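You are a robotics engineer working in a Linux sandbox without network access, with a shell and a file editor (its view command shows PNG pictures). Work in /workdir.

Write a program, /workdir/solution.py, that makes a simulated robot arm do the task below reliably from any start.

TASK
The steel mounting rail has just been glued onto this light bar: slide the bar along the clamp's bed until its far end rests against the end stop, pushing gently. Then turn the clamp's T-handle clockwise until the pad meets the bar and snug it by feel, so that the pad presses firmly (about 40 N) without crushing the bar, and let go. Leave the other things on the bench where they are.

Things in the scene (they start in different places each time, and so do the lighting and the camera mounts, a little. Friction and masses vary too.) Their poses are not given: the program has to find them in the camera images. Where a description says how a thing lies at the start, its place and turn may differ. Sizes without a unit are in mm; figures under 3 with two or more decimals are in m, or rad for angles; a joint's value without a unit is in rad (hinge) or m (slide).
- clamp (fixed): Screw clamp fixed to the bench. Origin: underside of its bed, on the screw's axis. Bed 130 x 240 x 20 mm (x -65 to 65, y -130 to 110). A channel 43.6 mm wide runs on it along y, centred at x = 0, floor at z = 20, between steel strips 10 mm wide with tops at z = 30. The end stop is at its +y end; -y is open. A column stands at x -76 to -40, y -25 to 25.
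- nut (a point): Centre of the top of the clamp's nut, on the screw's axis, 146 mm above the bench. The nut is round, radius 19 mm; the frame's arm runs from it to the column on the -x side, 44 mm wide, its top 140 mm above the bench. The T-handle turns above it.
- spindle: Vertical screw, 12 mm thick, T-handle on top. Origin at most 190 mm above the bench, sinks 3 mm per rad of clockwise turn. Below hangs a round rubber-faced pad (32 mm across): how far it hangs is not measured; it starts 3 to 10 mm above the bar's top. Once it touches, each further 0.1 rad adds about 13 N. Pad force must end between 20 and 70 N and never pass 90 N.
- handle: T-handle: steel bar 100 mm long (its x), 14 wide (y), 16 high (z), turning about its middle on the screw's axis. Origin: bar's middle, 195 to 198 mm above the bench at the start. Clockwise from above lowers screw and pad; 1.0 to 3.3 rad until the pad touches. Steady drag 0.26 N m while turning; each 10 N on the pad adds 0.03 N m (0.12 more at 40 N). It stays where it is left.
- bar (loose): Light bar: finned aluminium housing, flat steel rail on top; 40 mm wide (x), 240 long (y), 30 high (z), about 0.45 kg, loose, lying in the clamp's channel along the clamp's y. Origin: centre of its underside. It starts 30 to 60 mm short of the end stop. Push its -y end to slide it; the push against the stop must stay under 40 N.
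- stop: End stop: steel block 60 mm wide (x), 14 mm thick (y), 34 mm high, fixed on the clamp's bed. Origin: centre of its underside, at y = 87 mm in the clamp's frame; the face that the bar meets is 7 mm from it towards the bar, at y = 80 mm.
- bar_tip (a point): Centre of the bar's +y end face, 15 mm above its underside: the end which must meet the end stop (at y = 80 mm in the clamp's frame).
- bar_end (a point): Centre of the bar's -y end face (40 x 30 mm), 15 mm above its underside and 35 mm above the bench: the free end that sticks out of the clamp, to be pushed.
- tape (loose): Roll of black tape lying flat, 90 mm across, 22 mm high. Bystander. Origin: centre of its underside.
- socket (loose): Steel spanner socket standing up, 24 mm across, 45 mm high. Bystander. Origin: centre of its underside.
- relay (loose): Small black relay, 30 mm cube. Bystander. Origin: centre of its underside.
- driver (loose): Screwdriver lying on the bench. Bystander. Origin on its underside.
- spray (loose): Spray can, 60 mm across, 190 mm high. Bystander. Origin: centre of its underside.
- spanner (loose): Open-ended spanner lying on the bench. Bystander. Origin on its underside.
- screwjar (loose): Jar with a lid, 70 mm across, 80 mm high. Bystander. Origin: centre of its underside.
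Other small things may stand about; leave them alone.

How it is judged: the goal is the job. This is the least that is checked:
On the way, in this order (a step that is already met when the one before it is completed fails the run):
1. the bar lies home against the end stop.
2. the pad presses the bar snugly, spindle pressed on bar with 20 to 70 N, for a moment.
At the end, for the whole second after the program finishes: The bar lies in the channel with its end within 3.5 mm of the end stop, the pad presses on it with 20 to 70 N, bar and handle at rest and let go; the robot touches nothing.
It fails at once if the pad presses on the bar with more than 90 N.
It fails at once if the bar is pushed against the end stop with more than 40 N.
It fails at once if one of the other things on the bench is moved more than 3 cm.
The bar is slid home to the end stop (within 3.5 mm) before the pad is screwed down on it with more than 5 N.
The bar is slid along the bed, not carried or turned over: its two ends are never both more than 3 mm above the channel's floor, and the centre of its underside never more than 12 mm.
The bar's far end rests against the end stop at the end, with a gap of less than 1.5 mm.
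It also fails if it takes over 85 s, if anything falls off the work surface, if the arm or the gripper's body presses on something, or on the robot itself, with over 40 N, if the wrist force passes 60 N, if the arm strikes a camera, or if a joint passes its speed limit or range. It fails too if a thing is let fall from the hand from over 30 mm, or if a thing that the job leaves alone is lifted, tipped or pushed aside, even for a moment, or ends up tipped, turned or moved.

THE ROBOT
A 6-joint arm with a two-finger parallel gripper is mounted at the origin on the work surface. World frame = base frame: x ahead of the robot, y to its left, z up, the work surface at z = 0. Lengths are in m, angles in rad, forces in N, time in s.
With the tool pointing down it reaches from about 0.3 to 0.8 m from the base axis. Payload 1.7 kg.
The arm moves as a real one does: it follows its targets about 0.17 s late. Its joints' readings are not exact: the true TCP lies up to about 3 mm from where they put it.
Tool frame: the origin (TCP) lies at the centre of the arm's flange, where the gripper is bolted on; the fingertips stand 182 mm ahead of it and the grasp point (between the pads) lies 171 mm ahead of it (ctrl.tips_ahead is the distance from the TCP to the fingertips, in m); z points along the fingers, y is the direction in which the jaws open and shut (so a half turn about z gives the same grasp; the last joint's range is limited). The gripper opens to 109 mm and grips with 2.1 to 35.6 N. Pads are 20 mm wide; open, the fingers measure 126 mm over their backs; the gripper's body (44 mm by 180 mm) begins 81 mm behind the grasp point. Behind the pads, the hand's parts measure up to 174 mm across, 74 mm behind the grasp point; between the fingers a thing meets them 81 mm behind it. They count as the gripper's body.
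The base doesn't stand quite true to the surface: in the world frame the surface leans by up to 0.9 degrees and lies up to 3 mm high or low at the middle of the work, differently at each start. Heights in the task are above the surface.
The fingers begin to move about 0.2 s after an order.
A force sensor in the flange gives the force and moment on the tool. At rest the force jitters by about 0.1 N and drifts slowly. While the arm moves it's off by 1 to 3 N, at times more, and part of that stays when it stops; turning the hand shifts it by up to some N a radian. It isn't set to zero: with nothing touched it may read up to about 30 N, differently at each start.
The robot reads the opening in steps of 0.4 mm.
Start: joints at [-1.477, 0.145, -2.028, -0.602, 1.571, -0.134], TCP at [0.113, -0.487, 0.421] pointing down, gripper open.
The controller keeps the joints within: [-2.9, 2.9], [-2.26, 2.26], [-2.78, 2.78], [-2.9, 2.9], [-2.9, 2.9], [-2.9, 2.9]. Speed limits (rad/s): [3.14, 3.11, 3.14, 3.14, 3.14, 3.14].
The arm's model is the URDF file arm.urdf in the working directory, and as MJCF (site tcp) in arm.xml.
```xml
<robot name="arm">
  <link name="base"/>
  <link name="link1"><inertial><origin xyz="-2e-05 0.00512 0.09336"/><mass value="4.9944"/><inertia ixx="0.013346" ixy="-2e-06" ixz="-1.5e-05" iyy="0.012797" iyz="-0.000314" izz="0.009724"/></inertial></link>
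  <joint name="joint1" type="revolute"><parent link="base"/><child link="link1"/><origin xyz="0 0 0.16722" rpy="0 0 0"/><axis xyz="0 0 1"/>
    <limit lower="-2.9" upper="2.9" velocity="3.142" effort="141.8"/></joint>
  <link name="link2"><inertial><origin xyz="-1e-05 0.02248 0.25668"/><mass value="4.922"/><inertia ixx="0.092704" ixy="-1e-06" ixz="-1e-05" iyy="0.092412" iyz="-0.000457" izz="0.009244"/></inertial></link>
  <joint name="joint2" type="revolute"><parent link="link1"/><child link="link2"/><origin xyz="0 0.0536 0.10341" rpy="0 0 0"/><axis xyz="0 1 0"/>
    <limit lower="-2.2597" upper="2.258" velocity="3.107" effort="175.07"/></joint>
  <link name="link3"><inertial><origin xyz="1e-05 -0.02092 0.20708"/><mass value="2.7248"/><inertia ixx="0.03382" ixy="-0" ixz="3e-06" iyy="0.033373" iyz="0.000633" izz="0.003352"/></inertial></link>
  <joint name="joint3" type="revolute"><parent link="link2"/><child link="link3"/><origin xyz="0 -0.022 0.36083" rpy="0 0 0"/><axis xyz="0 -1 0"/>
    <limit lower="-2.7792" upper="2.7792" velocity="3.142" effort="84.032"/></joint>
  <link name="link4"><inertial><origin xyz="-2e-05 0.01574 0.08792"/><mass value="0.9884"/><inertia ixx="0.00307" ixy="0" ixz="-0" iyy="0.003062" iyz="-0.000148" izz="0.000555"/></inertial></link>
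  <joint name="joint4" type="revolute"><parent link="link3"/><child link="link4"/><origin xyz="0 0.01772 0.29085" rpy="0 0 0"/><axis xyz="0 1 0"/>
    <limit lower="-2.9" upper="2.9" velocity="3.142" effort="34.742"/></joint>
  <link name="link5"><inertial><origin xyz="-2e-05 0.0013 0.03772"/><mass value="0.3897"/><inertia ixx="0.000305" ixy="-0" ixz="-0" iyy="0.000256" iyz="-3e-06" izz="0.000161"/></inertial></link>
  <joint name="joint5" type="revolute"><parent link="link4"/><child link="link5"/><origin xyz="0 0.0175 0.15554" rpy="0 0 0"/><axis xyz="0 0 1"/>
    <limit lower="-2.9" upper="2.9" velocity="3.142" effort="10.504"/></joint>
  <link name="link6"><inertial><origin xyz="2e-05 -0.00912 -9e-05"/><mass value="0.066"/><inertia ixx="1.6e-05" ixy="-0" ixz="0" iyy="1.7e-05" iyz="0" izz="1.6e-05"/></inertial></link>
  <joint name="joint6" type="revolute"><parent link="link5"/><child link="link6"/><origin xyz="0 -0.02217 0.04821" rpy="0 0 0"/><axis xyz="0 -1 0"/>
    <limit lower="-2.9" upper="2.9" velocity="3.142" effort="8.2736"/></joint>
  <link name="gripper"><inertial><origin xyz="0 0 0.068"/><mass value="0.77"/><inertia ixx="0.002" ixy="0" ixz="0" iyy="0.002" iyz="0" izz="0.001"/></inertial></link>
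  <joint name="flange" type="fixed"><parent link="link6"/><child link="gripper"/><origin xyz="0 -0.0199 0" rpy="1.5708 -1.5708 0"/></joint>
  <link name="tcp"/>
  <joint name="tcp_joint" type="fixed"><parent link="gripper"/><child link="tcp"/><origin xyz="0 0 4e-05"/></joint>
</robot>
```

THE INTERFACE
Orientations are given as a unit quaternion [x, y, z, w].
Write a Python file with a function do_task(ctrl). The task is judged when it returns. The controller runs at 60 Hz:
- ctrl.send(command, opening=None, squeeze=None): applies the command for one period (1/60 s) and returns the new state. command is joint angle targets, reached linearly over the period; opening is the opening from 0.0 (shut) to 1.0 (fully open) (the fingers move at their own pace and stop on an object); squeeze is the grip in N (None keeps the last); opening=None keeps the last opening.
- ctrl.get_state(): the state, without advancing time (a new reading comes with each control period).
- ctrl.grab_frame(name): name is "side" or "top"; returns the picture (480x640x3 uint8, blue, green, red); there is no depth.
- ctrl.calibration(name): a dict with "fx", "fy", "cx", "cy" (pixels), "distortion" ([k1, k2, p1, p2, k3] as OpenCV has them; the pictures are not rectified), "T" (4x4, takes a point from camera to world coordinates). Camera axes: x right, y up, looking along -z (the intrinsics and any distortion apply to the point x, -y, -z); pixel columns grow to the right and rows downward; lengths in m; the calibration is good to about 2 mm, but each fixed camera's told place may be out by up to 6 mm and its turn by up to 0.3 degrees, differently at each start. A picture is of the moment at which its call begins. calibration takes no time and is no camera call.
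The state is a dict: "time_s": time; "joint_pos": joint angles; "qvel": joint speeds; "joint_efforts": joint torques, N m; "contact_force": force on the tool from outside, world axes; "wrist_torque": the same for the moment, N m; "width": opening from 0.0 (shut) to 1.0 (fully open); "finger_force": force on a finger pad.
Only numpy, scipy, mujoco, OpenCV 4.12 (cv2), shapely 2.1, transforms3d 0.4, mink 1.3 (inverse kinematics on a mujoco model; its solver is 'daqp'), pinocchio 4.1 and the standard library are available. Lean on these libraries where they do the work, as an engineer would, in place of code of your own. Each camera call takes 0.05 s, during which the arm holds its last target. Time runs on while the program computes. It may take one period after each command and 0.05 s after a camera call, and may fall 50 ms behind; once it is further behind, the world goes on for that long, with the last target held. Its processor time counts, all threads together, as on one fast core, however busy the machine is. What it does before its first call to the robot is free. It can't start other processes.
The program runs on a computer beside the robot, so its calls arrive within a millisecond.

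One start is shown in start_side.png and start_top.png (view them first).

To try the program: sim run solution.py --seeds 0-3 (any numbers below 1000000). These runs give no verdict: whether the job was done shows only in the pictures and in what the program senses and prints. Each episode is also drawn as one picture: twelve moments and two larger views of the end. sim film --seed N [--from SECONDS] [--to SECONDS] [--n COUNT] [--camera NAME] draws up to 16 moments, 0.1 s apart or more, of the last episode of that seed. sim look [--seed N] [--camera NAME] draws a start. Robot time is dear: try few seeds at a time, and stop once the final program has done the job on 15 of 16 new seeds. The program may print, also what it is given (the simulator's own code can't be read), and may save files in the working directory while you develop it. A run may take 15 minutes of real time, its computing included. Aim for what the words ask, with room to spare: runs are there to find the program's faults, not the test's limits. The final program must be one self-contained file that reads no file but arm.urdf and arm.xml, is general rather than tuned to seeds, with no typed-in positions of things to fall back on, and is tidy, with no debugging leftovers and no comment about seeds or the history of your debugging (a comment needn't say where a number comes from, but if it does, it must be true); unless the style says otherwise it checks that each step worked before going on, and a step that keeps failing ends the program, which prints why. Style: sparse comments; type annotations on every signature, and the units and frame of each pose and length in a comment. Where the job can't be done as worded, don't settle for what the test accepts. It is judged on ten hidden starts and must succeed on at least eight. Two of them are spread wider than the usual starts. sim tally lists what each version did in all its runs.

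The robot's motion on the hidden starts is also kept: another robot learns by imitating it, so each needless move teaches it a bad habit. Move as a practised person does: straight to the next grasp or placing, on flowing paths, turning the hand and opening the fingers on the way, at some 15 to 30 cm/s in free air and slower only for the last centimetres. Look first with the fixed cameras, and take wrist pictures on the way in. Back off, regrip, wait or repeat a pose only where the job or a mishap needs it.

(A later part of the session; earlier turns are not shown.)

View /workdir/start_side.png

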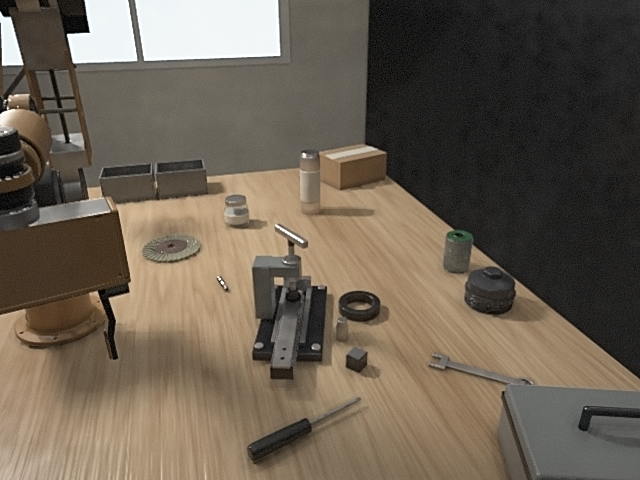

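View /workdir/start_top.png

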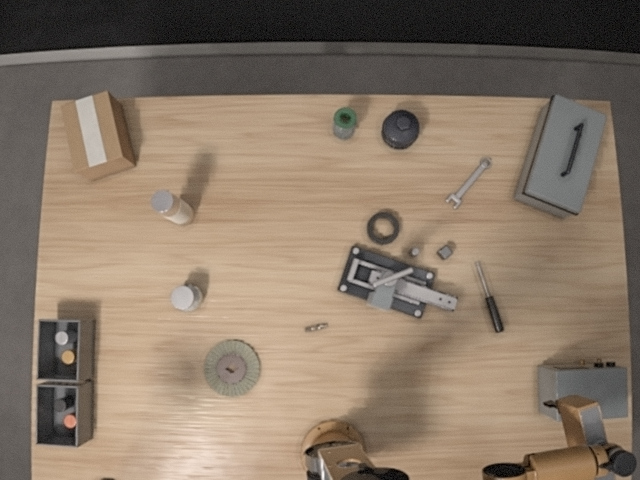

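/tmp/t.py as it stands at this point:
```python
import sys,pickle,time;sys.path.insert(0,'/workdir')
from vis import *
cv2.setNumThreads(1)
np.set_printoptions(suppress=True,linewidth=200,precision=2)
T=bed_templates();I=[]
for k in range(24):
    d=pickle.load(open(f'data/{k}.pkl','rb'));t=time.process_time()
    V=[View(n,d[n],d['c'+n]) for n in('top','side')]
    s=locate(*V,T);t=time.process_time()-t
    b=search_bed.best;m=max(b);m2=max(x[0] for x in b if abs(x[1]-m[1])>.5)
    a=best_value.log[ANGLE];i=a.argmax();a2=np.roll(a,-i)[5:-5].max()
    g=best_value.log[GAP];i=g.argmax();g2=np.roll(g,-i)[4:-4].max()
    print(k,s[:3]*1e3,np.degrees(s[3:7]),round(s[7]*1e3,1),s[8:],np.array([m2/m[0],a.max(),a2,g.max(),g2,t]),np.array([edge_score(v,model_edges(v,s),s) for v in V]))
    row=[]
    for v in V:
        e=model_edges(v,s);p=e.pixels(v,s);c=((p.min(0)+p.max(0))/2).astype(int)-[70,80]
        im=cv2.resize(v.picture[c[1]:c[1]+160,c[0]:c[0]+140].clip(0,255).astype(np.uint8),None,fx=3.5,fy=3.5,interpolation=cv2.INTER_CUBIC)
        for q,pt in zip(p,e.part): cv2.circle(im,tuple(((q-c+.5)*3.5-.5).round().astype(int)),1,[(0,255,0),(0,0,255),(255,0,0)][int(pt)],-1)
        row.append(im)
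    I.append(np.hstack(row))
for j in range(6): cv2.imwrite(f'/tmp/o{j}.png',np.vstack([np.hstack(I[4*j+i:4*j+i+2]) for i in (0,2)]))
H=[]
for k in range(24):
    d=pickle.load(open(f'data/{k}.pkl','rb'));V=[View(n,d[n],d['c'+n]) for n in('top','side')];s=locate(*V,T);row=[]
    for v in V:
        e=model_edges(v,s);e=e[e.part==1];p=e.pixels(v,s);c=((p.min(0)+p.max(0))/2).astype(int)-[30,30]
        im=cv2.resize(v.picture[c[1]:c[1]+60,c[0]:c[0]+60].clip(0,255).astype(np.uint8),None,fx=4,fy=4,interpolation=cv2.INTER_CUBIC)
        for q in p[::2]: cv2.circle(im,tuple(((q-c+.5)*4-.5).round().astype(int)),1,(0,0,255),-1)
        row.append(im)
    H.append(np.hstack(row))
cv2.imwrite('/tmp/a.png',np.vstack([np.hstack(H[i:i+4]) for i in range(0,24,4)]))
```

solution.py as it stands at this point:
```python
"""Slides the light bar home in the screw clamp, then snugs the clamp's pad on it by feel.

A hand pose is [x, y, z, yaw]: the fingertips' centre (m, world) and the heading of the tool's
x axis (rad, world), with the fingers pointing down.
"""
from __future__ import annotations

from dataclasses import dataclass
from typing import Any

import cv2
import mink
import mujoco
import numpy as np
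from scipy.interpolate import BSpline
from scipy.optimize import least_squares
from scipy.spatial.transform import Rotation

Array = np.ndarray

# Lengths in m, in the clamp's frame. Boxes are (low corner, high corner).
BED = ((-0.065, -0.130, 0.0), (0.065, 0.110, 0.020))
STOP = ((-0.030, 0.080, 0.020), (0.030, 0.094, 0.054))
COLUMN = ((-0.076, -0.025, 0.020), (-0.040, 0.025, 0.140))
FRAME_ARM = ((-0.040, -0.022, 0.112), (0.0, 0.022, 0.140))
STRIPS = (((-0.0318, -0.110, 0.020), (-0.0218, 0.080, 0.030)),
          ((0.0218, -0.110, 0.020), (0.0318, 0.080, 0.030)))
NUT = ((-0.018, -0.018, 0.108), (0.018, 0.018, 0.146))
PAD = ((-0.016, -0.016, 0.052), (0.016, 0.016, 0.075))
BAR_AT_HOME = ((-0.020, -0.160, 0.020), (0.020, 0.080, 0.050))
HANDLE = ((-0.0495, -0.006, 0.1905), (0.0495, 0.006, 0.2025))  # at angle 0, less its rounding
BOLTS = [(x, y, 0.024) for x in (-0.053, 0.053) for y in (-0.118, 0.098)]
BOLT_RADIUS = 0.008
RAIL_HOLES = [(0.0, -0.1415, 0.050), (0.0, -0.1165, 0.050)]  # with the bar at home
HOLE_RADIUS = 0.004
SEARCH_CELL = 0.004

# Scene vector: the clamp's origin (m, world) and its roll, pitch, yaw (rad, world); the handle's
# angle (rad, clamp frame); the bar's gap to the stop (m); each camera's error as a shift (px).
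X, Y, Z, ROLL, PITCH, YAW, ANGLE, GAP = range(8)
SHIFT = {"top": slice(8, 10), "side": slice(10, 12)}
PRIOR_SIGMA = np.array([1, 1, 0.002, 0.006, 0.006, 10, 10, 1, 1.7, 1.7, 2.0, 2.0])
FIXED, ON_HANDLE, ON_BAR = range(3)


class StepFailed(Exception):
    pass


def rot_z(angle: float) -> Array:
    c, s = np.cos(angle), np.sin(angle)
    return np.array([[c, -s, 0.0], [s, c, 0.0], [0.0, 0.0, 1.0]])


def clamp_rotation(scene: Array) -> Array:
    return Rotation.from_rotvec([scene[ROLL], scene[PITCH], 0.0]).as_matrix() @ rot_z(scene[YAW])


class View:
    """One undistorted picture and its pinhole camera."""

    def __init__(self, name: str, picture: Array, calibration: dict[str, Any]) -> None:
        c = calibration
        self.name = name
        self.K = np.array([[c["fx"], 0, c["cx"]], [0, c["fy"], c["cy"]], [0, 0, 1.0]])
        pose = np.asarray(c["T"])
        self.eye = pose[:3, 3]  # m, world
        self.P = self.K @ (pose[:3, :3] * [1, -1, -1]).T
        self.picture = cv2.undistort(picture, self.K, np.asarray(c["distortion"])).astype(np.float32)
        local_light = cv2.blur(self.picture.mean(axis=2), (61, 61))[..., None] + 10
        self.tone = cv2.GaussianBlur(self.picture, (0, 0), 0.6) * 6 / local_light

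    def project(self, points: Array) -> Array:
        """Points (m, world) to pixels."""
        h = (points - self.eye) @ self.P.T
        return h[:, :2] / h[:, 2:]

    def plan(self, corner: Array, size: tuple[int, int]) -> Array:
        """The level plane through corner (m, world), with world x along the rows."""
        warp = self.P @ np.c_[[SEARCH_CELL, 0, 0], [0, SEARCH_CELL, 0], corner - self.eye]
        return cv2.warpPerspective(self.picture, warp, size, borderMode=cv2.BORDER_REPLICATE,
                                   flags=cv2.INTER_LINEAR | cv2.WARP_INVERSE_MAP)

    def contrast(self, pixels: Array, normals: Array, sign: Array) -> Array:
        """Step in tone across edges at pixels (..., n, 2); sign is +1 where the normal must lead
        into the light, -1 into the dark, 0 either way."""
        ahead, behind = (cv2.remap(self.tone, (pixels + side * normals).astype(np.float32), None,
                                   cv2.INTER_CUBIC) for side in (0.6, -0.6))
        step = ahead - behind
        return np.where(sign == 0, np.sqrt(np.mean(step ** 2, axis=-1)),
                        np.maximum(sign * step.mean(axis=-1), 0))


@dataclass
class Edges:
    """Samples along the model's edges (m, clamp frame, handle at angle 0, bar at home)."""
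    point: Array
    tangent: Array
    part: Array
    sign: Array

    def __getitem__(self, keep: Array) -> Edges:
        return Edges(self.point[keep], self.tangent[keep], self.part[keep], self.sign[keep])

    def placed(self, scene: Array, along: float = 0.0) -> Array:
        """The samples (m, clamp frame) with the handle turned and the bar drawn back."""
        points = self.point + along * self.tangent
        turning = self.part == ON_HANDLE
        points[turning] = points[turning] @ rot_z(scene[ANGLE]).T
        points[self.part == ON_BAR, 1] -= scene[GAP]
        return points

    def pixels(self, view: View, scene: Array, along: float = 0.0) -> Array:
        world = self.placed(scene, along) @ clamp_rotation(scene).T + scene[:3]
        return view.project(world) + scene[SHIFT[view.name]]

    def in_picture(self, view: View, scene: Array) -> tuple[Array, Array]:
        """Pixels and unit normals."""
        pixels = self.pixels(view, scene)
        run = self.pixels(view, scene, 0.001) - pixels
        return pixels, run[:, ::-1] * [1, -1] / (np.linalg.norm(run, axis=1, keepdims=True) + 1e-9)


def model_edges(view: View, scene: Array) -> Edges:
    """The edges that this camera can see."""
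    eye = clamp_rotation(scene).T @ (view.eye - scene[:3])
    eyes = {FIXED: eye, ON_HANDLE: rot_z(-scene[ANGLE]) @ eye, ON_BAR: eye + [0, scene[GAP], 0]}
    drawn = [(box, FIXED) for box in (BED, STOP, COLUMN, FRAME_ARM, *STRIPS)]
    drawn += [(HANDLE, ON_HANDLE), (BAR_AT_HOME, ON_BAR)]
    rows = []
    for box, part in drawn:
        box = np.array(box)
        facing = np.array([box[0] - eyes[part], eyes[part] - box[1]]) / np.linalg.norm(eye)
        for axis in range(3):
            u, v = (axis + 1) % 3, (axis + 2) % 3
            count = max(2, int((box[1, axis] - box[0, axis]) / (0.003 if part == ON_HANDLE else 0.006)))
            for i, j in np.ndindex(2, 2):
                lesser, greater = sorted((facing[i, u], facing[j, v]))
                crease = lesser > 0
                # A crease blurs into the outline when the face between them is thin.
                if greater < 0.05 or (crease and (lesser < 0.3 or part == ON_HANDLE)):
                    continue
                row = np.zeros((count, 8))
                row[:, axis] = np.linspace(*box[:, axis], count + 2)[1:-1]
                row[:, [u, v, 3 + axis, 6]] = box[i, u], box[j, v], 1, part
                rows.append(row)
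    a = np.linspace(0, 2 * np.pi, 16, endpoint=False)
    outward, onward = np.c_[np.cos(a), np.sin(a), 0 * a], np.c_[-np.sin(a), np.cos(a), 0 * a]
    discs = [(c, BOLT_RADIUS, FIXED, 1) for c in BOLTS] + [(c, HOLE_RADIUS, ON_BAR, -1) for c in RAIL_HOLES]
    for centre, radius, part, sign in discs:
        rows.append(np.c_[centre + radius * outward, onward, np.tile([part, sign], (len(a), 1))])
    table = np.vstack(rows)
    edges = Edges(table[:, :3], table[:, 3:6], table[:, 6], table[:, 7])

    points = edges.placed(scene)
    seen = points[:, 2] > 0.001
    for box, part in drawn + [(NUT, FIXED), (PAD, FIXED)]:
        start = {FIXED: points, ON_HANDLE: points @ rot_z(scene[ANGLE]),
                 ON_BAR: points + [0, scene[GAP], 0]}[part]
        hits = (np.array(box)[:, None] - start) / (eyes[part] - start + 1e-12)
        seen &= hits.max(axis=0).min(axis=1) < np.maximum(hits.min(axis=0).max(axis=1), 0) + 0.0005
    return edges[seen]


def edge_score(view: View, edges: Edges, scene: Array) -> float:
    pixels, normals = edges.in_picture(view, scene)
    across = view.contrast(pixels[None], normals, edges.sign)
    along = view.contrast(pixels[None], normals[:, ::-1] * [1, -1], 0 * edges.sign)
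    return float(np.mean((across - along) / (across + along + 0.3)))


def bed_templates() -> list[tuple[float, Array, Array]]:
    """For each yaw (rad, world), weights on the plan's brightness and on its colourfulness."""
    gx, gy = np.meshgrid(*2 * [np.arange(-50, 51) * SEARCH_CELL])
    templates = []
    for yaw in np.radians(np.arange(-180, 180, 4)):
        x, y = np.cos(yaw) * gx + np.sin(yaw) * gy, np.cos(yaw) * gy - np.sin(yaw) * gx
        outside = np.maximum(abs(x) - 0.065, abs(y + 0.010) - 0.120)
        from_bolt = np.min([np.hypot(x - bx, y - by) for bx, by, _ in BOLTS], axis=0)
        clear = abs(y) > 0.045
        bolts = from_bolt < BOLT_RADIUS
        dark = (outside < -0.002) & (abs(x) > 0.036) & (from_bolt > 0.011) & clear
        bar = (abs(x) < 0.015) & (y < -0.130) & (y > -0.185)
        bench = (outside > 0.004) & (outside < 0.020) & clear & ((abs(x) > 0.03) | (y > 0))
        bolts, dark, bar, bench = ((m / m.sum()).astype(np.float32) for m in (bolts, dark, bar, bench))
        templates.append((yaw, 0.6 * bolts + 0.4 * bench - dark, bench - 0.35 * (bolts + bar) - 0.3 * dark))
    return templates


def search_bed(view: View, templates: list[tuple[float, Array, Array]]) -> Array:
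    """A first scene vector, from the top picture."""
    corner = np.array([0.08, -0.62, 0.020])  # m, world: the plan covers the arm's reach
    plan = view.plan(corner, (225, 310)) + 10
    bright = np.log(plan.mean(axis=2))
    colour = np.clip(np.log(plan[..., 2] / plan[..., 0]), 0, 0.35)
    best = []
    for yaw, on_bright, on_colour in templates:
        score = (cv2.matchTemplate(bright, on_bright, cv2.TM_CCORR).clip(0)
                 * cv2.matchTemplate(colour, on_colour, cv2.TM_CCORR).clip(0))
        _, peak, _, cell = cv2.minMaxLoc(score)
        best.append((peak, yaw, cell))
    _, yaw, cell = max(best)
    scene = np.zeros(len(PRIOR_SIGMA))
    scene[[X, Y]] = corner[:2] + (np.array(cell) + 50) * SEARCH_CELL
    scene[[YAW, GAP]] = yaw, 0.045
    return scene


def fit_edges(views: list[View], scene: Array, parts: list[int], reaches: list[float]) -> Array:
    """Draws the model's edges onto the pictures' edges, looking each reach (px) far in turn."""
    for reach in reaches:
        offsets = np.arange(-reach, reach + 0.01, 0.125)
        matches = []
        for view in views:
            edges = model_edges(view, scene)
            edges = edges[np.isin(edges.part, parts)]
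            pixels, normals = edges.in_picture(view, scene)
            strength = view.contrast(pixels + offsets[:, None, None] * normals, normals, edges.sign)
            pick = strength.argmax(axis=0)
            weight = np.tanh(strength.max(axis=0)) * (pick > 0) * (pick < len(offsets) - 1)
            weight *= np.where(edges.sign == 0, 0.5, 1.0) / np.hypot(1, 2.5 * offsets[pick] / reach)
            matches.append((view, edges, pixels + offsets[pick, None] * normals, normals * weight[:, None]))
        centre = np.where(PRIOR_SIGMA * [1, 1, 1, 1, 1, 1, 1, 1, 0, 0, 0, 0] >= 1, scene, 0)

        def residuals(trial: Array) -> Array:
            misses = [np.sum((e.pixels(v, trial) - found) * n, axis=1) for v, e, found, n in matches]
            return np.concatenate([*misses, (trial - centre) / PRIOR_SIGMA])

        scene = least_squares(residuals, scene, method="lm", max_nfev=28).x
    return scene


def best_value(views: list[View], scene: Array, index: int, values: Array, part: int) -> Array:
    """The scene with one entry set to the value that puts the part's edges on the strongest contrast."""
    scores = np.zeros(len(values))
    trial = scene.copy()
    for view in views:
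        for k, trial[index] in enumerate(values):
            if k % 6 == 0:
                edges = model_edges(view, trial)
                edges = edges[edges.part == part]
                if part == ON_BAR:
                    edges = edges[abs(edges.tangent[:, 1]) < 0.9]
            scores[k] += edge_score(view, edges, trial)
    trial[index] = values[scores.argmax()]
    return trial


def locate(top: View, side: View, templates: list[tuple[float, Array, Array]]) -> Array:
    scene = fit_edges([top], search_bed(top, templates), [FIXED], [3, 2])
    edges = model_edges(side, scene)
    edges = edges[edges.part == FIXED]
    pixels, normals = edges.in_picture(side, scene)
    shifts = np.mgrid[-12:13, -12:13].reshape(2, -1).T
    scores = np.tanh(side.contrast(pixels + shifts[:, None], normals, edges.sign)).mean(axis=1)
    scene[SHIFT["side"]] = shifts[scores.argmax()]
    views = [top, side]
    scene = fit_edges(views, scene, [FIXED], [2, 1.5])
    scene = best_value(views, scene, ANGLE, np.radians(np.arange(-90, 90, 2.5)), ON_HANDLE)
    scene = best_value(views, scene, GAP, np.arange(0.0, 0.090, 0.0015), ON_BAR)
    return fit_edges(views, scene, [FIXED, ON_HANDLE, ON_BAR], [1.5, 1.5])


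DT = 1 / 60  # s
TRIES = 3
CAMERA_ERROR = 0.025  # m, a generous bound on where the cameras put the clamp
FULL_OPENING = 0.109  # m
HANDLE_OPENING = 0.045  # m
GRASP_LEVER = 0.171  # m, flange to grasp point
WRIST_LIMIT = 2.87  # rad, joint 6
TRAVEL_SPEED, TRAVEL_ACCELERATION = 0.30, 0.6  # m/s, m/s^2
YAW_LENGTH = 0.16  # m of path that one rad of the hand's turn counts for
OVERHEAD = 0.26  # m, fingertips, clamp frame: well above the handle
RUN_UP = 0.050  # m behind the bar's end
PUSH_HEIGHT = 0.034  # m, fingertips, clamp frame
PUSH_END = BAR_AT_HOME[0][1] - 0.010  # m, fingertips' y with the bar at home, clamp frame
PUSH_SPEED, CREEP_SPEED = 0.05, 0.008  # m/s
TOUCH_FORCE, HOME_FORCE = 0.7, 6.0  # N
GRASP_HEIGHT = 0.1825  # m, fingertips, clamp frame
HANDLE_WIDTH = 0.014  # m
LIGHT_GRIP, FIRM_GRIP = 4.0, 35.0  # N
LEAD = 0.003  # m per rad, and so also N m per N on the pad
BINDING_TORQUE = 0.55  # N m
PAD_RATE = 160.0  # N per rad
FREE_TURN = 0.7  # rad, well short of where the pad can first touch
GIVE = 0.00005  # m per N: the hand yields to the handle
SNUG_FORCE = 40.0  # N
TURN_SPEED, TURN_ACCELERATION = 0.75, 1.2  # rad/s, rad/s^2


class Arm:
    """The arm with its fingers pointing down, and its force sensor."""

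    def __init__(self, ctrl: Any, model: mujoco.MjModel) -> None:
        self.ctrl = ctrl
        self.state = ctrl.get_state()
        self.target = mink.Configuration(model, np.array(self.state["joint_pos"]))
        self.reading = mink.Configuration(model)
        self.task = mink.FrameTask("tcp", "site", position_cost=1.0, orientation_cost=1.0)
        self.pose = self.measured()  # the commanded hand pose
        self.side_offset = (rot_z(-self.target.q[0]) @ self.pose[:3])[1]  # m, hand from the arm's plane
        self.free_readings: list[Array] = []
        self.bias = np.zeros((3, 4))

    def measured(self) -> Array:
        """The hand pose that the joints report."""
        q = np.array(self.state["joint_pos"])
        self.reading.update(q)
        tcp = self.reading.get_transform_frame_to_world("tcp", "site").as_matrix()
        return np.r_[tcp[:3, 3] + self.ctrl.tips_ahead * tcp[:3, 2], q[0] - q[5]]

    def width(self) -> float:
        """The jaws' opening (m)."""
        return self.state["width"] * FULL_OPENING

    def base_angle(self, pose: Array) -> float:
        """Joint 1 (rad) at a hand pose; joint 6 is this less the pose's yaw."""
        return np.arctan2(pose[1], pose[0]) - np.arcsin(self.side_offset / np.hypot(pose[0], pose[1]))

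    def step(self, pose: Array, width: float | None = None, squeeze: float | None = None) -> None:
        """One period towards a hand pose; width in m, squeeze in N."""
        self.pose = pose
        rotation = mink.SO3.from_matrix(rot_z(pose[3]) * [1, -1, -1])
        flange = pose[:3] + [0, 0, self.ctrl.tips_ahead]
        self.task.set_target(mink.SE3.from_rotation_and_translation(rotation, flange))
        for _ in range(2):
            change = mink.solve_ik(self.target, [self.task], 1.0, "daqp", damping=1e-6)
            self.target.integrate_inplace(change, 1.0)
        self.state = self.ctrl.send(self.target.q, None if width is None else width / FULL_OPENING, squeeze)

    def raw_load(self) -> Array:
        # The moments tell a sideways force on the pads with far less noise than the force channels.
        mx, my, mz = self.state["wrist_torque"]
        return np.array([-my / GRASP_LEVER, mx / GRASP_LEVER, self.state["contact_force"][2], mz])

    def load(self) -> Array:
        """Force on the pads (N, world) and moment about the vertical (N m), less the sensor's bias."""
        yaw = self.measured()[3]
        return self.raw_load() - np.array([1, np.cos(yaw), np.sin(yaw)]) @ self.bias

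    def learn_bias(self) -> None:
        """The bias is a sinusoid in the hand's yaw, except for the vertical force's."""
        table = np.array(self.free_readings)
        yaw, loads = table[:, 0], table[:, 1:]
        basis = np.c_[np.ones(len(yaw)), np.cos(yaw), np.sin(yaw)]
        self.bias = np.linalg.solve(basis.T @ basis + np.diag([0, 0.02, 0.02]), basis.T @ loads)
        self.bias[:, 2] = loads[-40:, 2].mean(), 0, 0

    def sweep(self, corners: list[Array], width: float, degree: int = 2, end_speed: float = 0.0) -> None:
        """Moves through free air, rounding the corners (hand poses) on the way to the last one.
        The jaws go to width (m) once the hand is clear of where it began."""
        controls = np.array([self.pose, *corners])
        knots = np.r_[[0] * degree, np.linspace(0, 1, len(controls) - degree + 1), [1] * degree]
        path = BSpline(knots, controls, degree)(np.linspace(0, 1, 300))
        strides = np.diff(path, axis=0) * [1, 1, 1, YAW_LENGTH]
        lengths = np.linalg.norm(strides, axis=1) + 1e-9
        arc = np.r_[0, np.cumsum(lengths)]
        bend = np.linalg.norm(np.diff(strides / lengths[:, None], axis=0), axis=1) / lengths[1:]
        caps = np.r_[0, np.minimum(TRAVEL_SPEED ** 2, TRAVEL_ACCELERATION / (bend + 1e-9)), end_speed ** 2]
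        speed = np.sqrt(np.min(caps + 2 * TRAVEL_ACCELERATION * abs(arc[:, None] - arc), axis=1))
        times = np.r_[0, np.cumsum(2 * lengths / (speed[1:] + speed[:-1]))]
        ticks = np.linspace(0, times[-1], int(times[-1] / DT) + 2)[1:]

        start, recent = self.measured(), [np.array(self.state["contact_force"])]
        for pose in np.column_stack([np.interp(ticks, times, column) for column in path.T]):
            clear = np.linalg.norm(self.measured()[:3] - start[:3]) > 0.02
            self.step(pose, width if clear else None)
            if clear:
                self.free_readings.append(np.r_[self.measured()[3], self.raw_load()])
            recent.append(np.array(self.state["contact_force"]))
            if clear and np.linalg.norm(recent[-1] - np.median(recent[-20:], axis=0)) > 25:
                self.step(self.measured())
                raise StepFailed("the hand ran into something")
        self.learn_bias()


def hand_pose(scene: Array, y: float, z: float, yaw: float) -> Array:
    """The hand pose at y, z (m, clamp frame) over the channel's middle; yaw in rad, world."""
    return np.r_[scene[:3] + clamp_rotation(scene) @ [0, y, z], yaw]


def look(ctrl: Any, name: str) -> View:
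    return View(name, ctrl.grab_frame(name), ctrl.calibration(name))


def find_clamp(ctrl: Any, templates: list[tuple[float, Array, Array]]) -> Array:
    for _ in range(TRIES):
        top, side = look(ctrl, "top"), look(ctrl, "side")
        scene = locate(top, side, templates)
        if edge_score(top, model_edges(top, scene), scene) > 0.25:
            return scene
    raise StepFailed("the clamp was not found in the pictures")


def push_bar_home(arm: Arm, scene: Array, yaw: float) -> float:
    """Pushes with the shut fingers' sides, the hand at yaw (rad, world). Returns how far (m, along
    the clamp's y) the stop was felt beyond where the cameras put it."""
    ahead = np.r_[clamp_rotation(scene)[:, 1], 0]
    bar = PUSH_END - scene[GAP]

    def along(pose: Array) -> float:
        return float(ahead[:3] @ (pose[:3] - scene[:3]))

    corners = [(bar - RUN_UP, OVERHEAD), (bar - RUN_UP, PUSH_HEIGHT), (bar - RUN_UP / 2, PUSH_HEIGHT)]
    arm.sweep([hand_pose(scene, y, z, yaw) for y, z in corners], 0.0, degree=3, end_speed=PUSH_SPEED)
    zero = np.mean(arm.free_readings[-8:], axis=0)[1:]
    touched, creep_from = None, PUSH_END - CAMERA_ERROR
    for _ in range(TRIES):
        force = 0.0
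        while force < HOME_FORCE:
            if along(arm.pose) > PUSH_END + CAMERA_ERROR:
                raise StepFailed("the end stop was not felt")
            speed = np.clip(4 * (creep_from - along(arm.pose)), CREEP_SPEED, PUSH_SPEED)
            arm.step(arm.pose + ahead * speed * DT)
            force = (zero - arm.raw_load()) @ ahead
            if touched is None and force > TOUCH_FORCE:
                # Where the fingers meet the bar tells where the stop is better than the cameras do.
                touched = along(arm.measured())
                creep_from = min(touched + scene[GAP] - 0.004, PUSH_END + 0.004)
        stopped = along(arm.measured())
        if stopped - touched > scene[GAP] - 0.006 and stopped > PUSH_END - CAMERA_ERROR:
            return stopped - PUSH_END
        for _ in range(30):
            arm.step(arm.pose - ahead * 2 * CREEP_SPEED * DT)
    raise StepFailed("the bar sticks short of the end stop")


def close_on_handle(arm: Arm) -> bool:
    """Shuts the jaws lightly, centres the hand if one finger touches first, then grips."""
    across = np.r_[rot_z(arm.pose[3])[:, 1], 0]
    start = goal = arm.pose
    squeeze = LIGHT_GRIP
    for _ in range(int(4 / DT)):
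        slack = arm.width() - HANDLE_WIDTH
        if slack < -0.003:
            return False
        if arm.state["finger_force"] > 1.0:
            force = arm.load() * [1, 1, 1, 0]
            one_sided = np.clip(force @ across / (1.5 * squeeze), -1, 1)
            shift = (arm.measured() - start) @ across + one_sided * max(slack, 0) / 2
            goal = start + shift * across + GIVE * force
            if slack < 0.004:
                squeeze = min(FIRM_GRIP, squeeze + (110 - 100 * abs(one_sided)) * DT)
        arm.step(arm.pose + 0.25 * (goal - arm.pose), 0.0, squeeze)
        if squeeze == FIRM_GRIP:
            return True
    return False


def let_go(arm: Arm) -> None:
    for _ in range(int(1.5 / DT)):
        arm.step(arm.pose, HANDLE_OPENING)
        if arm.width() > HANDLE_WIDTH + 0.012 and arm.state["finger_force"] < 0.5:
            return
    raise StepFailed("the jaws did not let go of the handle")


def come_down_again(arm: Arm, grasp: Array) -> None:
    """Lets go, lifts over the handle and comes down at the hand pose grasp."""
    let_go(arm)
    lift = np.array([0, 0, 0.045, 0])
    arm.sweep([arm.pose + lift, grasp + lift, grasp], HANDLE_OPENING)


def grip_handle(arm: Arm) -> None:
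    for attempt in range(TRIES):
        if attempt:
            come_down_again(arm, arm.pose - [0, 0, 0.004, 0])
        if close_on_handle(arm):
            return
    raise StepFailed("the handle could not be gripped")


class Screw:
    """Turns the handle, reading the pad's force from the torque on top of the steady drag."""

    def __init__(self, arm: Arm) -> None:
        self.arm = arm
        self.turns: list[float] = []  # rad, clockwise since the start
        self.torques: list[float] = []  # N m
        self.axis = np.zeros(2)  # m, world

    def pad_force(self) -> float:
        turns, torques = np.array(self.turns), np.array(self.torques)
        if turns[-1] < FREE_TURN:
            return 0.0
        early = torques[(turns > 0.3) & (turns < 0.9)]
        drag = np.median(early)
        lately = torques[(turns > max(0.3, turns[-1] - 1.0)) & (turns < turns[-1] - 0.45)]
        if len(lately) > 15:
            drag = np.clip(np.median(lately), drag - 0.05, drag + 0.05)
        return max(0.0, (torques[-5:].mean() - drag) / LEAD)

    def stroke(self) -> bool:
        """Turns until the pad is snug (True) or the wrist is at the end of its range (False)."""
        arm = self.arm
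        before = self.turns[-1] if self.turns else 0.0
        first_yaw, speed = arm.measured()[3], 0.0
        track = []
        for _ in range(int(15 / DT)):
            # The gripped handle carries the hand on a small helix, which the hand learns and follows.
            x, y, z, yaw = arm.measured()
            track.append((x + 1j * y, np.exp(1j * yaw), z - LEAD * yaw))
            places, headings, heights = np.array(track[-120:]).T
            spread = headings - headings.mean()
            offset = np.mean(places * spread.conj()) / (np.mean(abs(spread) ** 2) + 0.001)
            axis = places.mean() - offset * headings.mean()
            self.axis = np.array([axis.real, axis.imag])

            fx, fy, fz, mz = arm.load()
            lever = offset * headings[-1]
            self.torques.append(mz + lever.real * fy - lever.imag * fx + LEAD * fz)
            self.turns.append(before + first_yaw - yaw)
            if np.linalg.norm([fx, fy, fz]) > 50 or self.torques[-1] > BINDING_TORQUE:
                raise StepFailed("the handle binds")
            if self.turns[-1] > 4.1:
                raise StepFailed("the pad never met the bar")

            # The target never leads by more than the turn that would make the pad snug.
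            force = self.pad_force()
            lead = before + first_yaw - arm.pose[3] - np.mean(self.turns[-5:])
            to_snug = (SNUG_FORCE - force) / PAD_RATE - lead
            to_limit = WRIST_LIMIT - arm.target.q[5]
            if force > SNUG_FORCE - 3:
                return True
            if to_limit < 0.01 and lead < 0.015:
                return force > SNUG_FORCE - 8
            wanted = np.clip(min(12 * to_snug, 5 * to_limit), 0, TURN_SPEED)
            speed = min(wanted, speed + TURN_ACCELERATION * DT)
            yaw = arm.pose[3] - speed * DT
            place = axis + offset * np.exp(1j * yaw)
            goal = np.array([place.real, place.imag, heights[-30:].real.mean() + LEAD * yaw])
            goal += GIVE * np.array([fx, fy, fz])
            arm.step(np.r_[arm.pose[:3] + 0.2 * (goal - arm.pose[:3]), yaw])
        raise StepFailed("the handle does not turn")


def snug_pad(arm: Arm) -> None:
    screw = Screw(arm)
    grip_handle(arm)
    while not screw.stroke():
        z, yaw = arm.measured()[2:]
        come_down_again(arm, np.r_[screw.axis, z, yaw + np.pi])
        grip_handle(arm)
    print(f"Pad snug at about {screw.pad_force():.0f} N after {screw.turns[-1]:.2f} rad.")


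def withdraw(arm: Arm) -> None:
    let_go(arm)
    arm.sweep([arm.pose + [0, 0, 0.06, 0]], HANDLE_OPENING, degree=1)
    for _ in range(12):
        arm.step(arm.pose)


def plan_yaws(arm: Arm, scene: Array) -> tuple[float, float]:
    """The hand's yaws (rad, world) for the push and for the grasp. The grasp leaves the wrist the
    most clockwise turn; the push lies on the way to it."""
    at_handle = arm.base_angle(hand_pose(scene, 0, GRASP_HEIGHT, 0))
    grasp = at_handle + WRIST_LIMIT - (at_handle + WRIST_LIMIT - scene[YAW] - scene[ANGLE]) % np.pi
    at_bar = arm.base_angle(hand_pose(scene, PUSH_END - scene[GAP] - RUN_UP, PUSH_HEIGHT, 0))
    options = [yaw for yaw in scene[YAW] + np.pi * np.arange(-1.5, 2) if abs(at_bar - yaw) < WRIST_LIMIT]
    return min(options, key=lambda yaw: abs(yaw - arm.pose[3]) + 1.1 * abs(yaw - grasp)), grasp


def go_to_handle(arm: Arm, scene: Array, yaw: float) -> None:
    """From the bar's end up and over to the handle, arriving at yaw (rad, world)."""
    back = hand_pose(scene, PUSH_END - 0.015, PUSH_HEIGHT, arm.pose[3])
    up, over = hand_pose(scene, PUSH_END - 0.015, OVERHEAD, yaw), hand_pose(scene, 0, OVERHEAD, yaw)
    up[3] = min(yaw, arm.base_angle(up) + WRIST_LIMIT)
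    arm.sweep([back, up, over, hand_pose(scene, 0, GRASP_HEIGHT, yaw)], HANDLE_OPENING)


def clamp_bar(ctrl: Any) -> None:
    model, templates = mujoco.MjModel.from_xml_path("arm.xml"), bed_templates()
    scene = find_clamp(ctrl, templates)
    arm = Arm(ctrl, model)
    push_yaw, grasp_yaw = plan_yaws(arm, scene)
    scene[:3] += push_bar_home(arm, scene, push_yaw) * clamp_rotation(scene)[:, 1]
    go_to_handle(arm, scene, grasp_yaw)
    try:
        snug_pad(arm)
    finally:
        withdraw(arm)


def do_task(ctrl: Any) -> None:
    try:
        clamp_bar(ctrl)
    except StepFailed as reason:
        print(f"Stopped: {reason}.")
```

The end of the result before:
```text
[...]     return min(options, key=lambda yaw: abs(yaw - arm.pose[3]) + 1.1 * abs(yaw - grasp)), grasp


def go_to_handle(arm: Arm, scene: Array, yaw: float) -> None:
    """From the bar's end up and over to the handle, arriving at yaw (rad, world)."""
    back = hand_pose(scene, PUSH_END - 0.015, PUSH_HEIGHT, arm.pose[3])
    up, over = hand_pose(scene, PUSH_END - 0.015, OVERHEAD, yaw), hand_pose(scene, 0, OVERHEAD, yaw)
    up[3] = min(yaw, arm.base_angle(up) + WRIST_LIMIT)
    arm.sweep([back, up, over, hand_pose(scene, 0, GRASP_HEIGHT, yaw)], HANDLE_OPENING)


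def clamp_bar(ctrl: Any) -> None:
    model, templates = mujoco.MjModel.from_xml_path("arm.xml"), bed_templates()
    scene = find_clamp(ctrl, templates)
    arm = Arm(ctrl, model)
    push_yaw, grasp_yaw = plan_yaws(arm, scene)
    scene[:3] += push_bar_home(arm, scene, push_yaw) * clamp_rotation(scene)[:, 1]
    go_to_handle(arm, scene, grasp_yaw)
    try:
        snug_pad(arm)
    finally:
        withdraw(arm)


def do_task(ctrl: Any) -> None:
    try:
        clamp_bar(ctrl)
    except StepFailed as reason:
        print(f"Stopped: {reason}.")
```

```bash
cd /workdir; python3 - <<'E'
s=open('solution.py').read()
def rep(a,b):
    global s
    assert s.count(a)==1,a
    s=s.replace(a,b)
def between(a,b,new):
    global s
    i=s.index(a);j=s.index(b,i);s=s[:i]+new+s[j:]
# one block of constants at the top
i=s.index("DT = 1 / 60");j=s.index("class Arm:");s=s[:i]+s[j:]
rep("FIXED, ON_HANDLE, ON_BAR = range(3)\n","""UNKNOWN = [X, Y, YAW, ANGLE, GAP]  # the other entries are expected to be near zero
FIXED, ON_HANDLE, ON_BAR = range(3)
CAMERA_ERROR = 0.025  # m, a generous bound on where the cameras put the clamp

DT = 1 / 60  # s
TRIES = 3
FULL_OPENING = 0.109  # m
GRASP_LEVER = 0.171  # m, flange to grasp point
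WRIST_LIMIT = 2.87  # rad, joint 6
TRAVEL_SPEED, TRAVEL_ACCELERATION = 0.30, 0.6  # m/s, m/s^2
YAW_LENGTH = 0.16  # m of path that one rad of the hand's turn counts for
BUMP_FORCE = 25.0  # N

OVERHEAD = 0.26  # m, fingertips' z in the clamp's frame, well above the handle
RUN_UP = 0.050  # m behind the bar's end
PUSH_HEIGHT = 0.034  # m, fingertips' z in the clamp's frame
PUSH_END = BAR_AT_HOME[0][1] - 0.010  # m, fingertips' y in the clamp's frame with the bar at home
PUSH_SPEED, CREEP_SPEED = 0.05, 0.008  # m/s
TOUCH_FORCE, HOME_FORCE = 0.7, 6.0  # N

GRASP_HEIGHT = 0.1825  # m, fingertips' z in the clamp's frame
HANDLE_WIDTH, HANDLE_OPENING = 0.014, 0.045  # m
LIGHT_GRIP, FIRM_GRIP = 4.0, 35.0  # N
GIVE = 0.00005  # m per N that the hand yields to the handle
LEAD = 0.003  # m per rad, and so also N m per N on the pad
PAD_RATE = 160.0  # N per rad
FREE_TURN, MOST_TURN = 0.7, 4.1  # rad: short of the pad's earliest touch, past its latest
SNUG_FORCE = 40.0  # N
BINDING_FORCE, BINDING_TORQUE = 50.0, 0.55  # N, N m
TURN_SPEED, TURN_ACCELERATION = 0.75, 1.2  # rad/s, rad/s^2
""")
rep("SEARCH_CELL = 0.004\n","SEARCH_CELL = 0.004  # m\n")
rep("axis=0)) > 25:","axis=0)) > BUMP_FORCE:")
rep("fz]) > 50 or","fz]) > BINDING_FORCE or")
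rep("> 4.1:","> MOST_TURN:")
rep("        centre = np.where(PRIOR_SIGMA * [1, 1, 1, 1, 1, 1, 1, 1, 0, 0, 0, 0] >= 1, scene, 0)\n","        expected = np.zeros(len(scene))\n        expected[UNKNOWN] = scene[UNKNOWN]\n")
rep("(trial - centre)","(trial - expected)")
rep("""        for k, trial[index] in enumerate(values):
""","""        for k, value in enumerate(values):
            trial[index] = value
""")
rep("""    colour = np.clip(np.log(plan[..., 2] / plan[..., 0]), 0, 0.35)
""","""    warmth = np.log(plan[..., 2] / plan[..., 0])
    colour = np.clip(warmth - np.median(warmth), -0.45, -0.05)
""")
rep("-12:13, -12:13","-15:16, -15:16")
rep("""    def pad_force(self) -> float:
""","""    def pad_force(self, samples: int) -> float:
        \"\"\"The pad's force (N), averaged over the last samples.\"\"\"
""")
rep("torques[-5:].mean()","torques[-samples:].mean()")
rep("""        early = torques[(turns > 0.3) & (turns < 0.9)]
        drag = np.median(early)
""","""        drag = np.median(torques[(turns > 0.3) & (turns < 0.9)])
""")
between("            # The target never leads","            wanted =","""            # The target never leads by more than the turn that would make the pad snug.
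            lead = before + first_yaw - arm.pose[3] - np.mean(self.turns[-5:])
            to_snug = (SNUG_FORCE - self.pad_force(5)) / PAD_RATE - lead
            to_limit = WRIST_LIMIT - arm.target.q[5]
            force = self.pad_force(12)
            if force > SNUG_FORCE - 3:
                return True
            if to_limit < 0.01 and lead < 0.015:
                return force > SNUG_FORCE - 8
""")
rep("screw.pad_force():","screw.pad_force(5):")
rep("""            x, y, z, yaw = arm.measured()
            track""","""            # Places (m, world) and headings are complex numbers: place = axis + offset * heading.
            x, y, z, yaw = arm.measured()
            track""")
rep("""def locate(top: View, side: View, templates: list[tuple[float, Array, Array]]) -> Array:
""","""def locate(top: View, side: View, templates: list[tuple[float, Array, Array]]) -> Array:
    \"\"\"The scene vector that fits both pictures.\"\"\"
""")
rep("""    lift = np.array([0, 0, 0.045, 0])
""","""    lift = np.array([0, 0, 0.045, 0])  # m, world
""")
rep("    bar = PUSH_END - scene[GAP]\n","    bar = PUSH_END - scene[GAP]  # m, fingertips' y in the clamp's frame on meeting the bar\n")
rep("""def edge_score(view: View, edges: Edges, scene: Array) -> float:
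""","""def edge_score(view: View, edges: Edges, scene: Array) -> float:
    \"\"\"Near 0 on plain or noisy ground, towards 1 where the picture has these edges.\"\"\"
""")
open('solution.py','w').write(s)
E
cat > /tmp/st.py <<'E'
import sys,pickle,copy;sys.path.insert(0,'/workdir')
from solution import *
np.set_printoptions(suppress=True,precision=1,linewidth=200)
T=bed_templates();rng=np.random.default_rng(0);E=[];S=[];N=[]
for k in range(24):
    d=pickle.load(open(f'data/{k}.pkl','rb'));V=[View(n,d[n],d['c'+n]) for n in('top','side')];s0=locate(*V,T);S.append(edge_score(V[0],model_edges(V[0],s0),s0))
    for r in range(4):
        W=[]
        for n in('top','side'):
            c=copy.deepcopy(d['c'+n]);c['T']=np.array(c['T']);c['T'][:3,3]+=rng.uniform(-.005,.005,3);c['T'][:3,:3]=Rotation.from_rotvec(rng.uniform(-.004,.004,3)).as_matrix()@c['T'][:3,:3]
            im=(d[n]*rng.uniform(.55,1.3)*rng.uniform(.85,1.15,3)+rng.normal(0,4,d[n].shape)).clip(0,255).astype(np.uint8);W.append(View(n,im,c))
        s=locate(*W,T);e=s-s0;e[ANGLE]=(e[ANGLE]+np.pi/2)%np.pi-np.pi/2
        E.append(np.r_[e[:3]*1e3,np.degrees(e[[YAW,ANGLE]]),e[GAP]*1e3]);S.append(edge_score(W[0],model_edges(W[0],s),s))
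        if abs(E[-1][4])>5 or abs(E[-1][5])>2 or abs(E[-1][3])>1:print(k,E[-1])
    im=d['top'].copy();p=model_edges(V[0],s0).pixels(V[0],s0).astype(np.int32);m=np.zeros((480,640),np.uint8);cv2.fillConvexPoly(m,cv2.convexHull(p),1);m=cv2.dilate(m,np.ones((15,15)))
    v=View('top',cv2.inpaint(im,m,3,1),d['ctop']);s=locate(v,V[1],T);N.append(edge_score(v,model_edges(v,s),s))
print('max',abs(np.array(E)).max(0),'std',np.std(E,0),'min score',min(S),'no-clamp max',max(N))
E
python3 /tmp/st.py
```

```text
7 [ 3.  -3.6  0.6  0.   7.9 -1.1]
7 [ 1.8  1.3 -0.1 -0.   6.2 -2. ]
10 [-3.   2.9  1.  -0.1  1.2 -2.1]
13 [-6.6 -2.2  1.2 -0.1 -5.5  0.2]
19 [-1.   1.4  0.5  0.1 -6.9  0.8]
19 [-1.6  1.6  1.1  0.1 -7.3  1.1]
21 [-4.1 -3.7 -0.4  0.1  5.2  0. ]
max [ 7.1 10.7  1.6  0.5  7.9  2.1] std [2.9 3.4 0.6 0.1 2.  0.7] min score 0.3232300746769955 no-clamp max 0.06956394213617706
```

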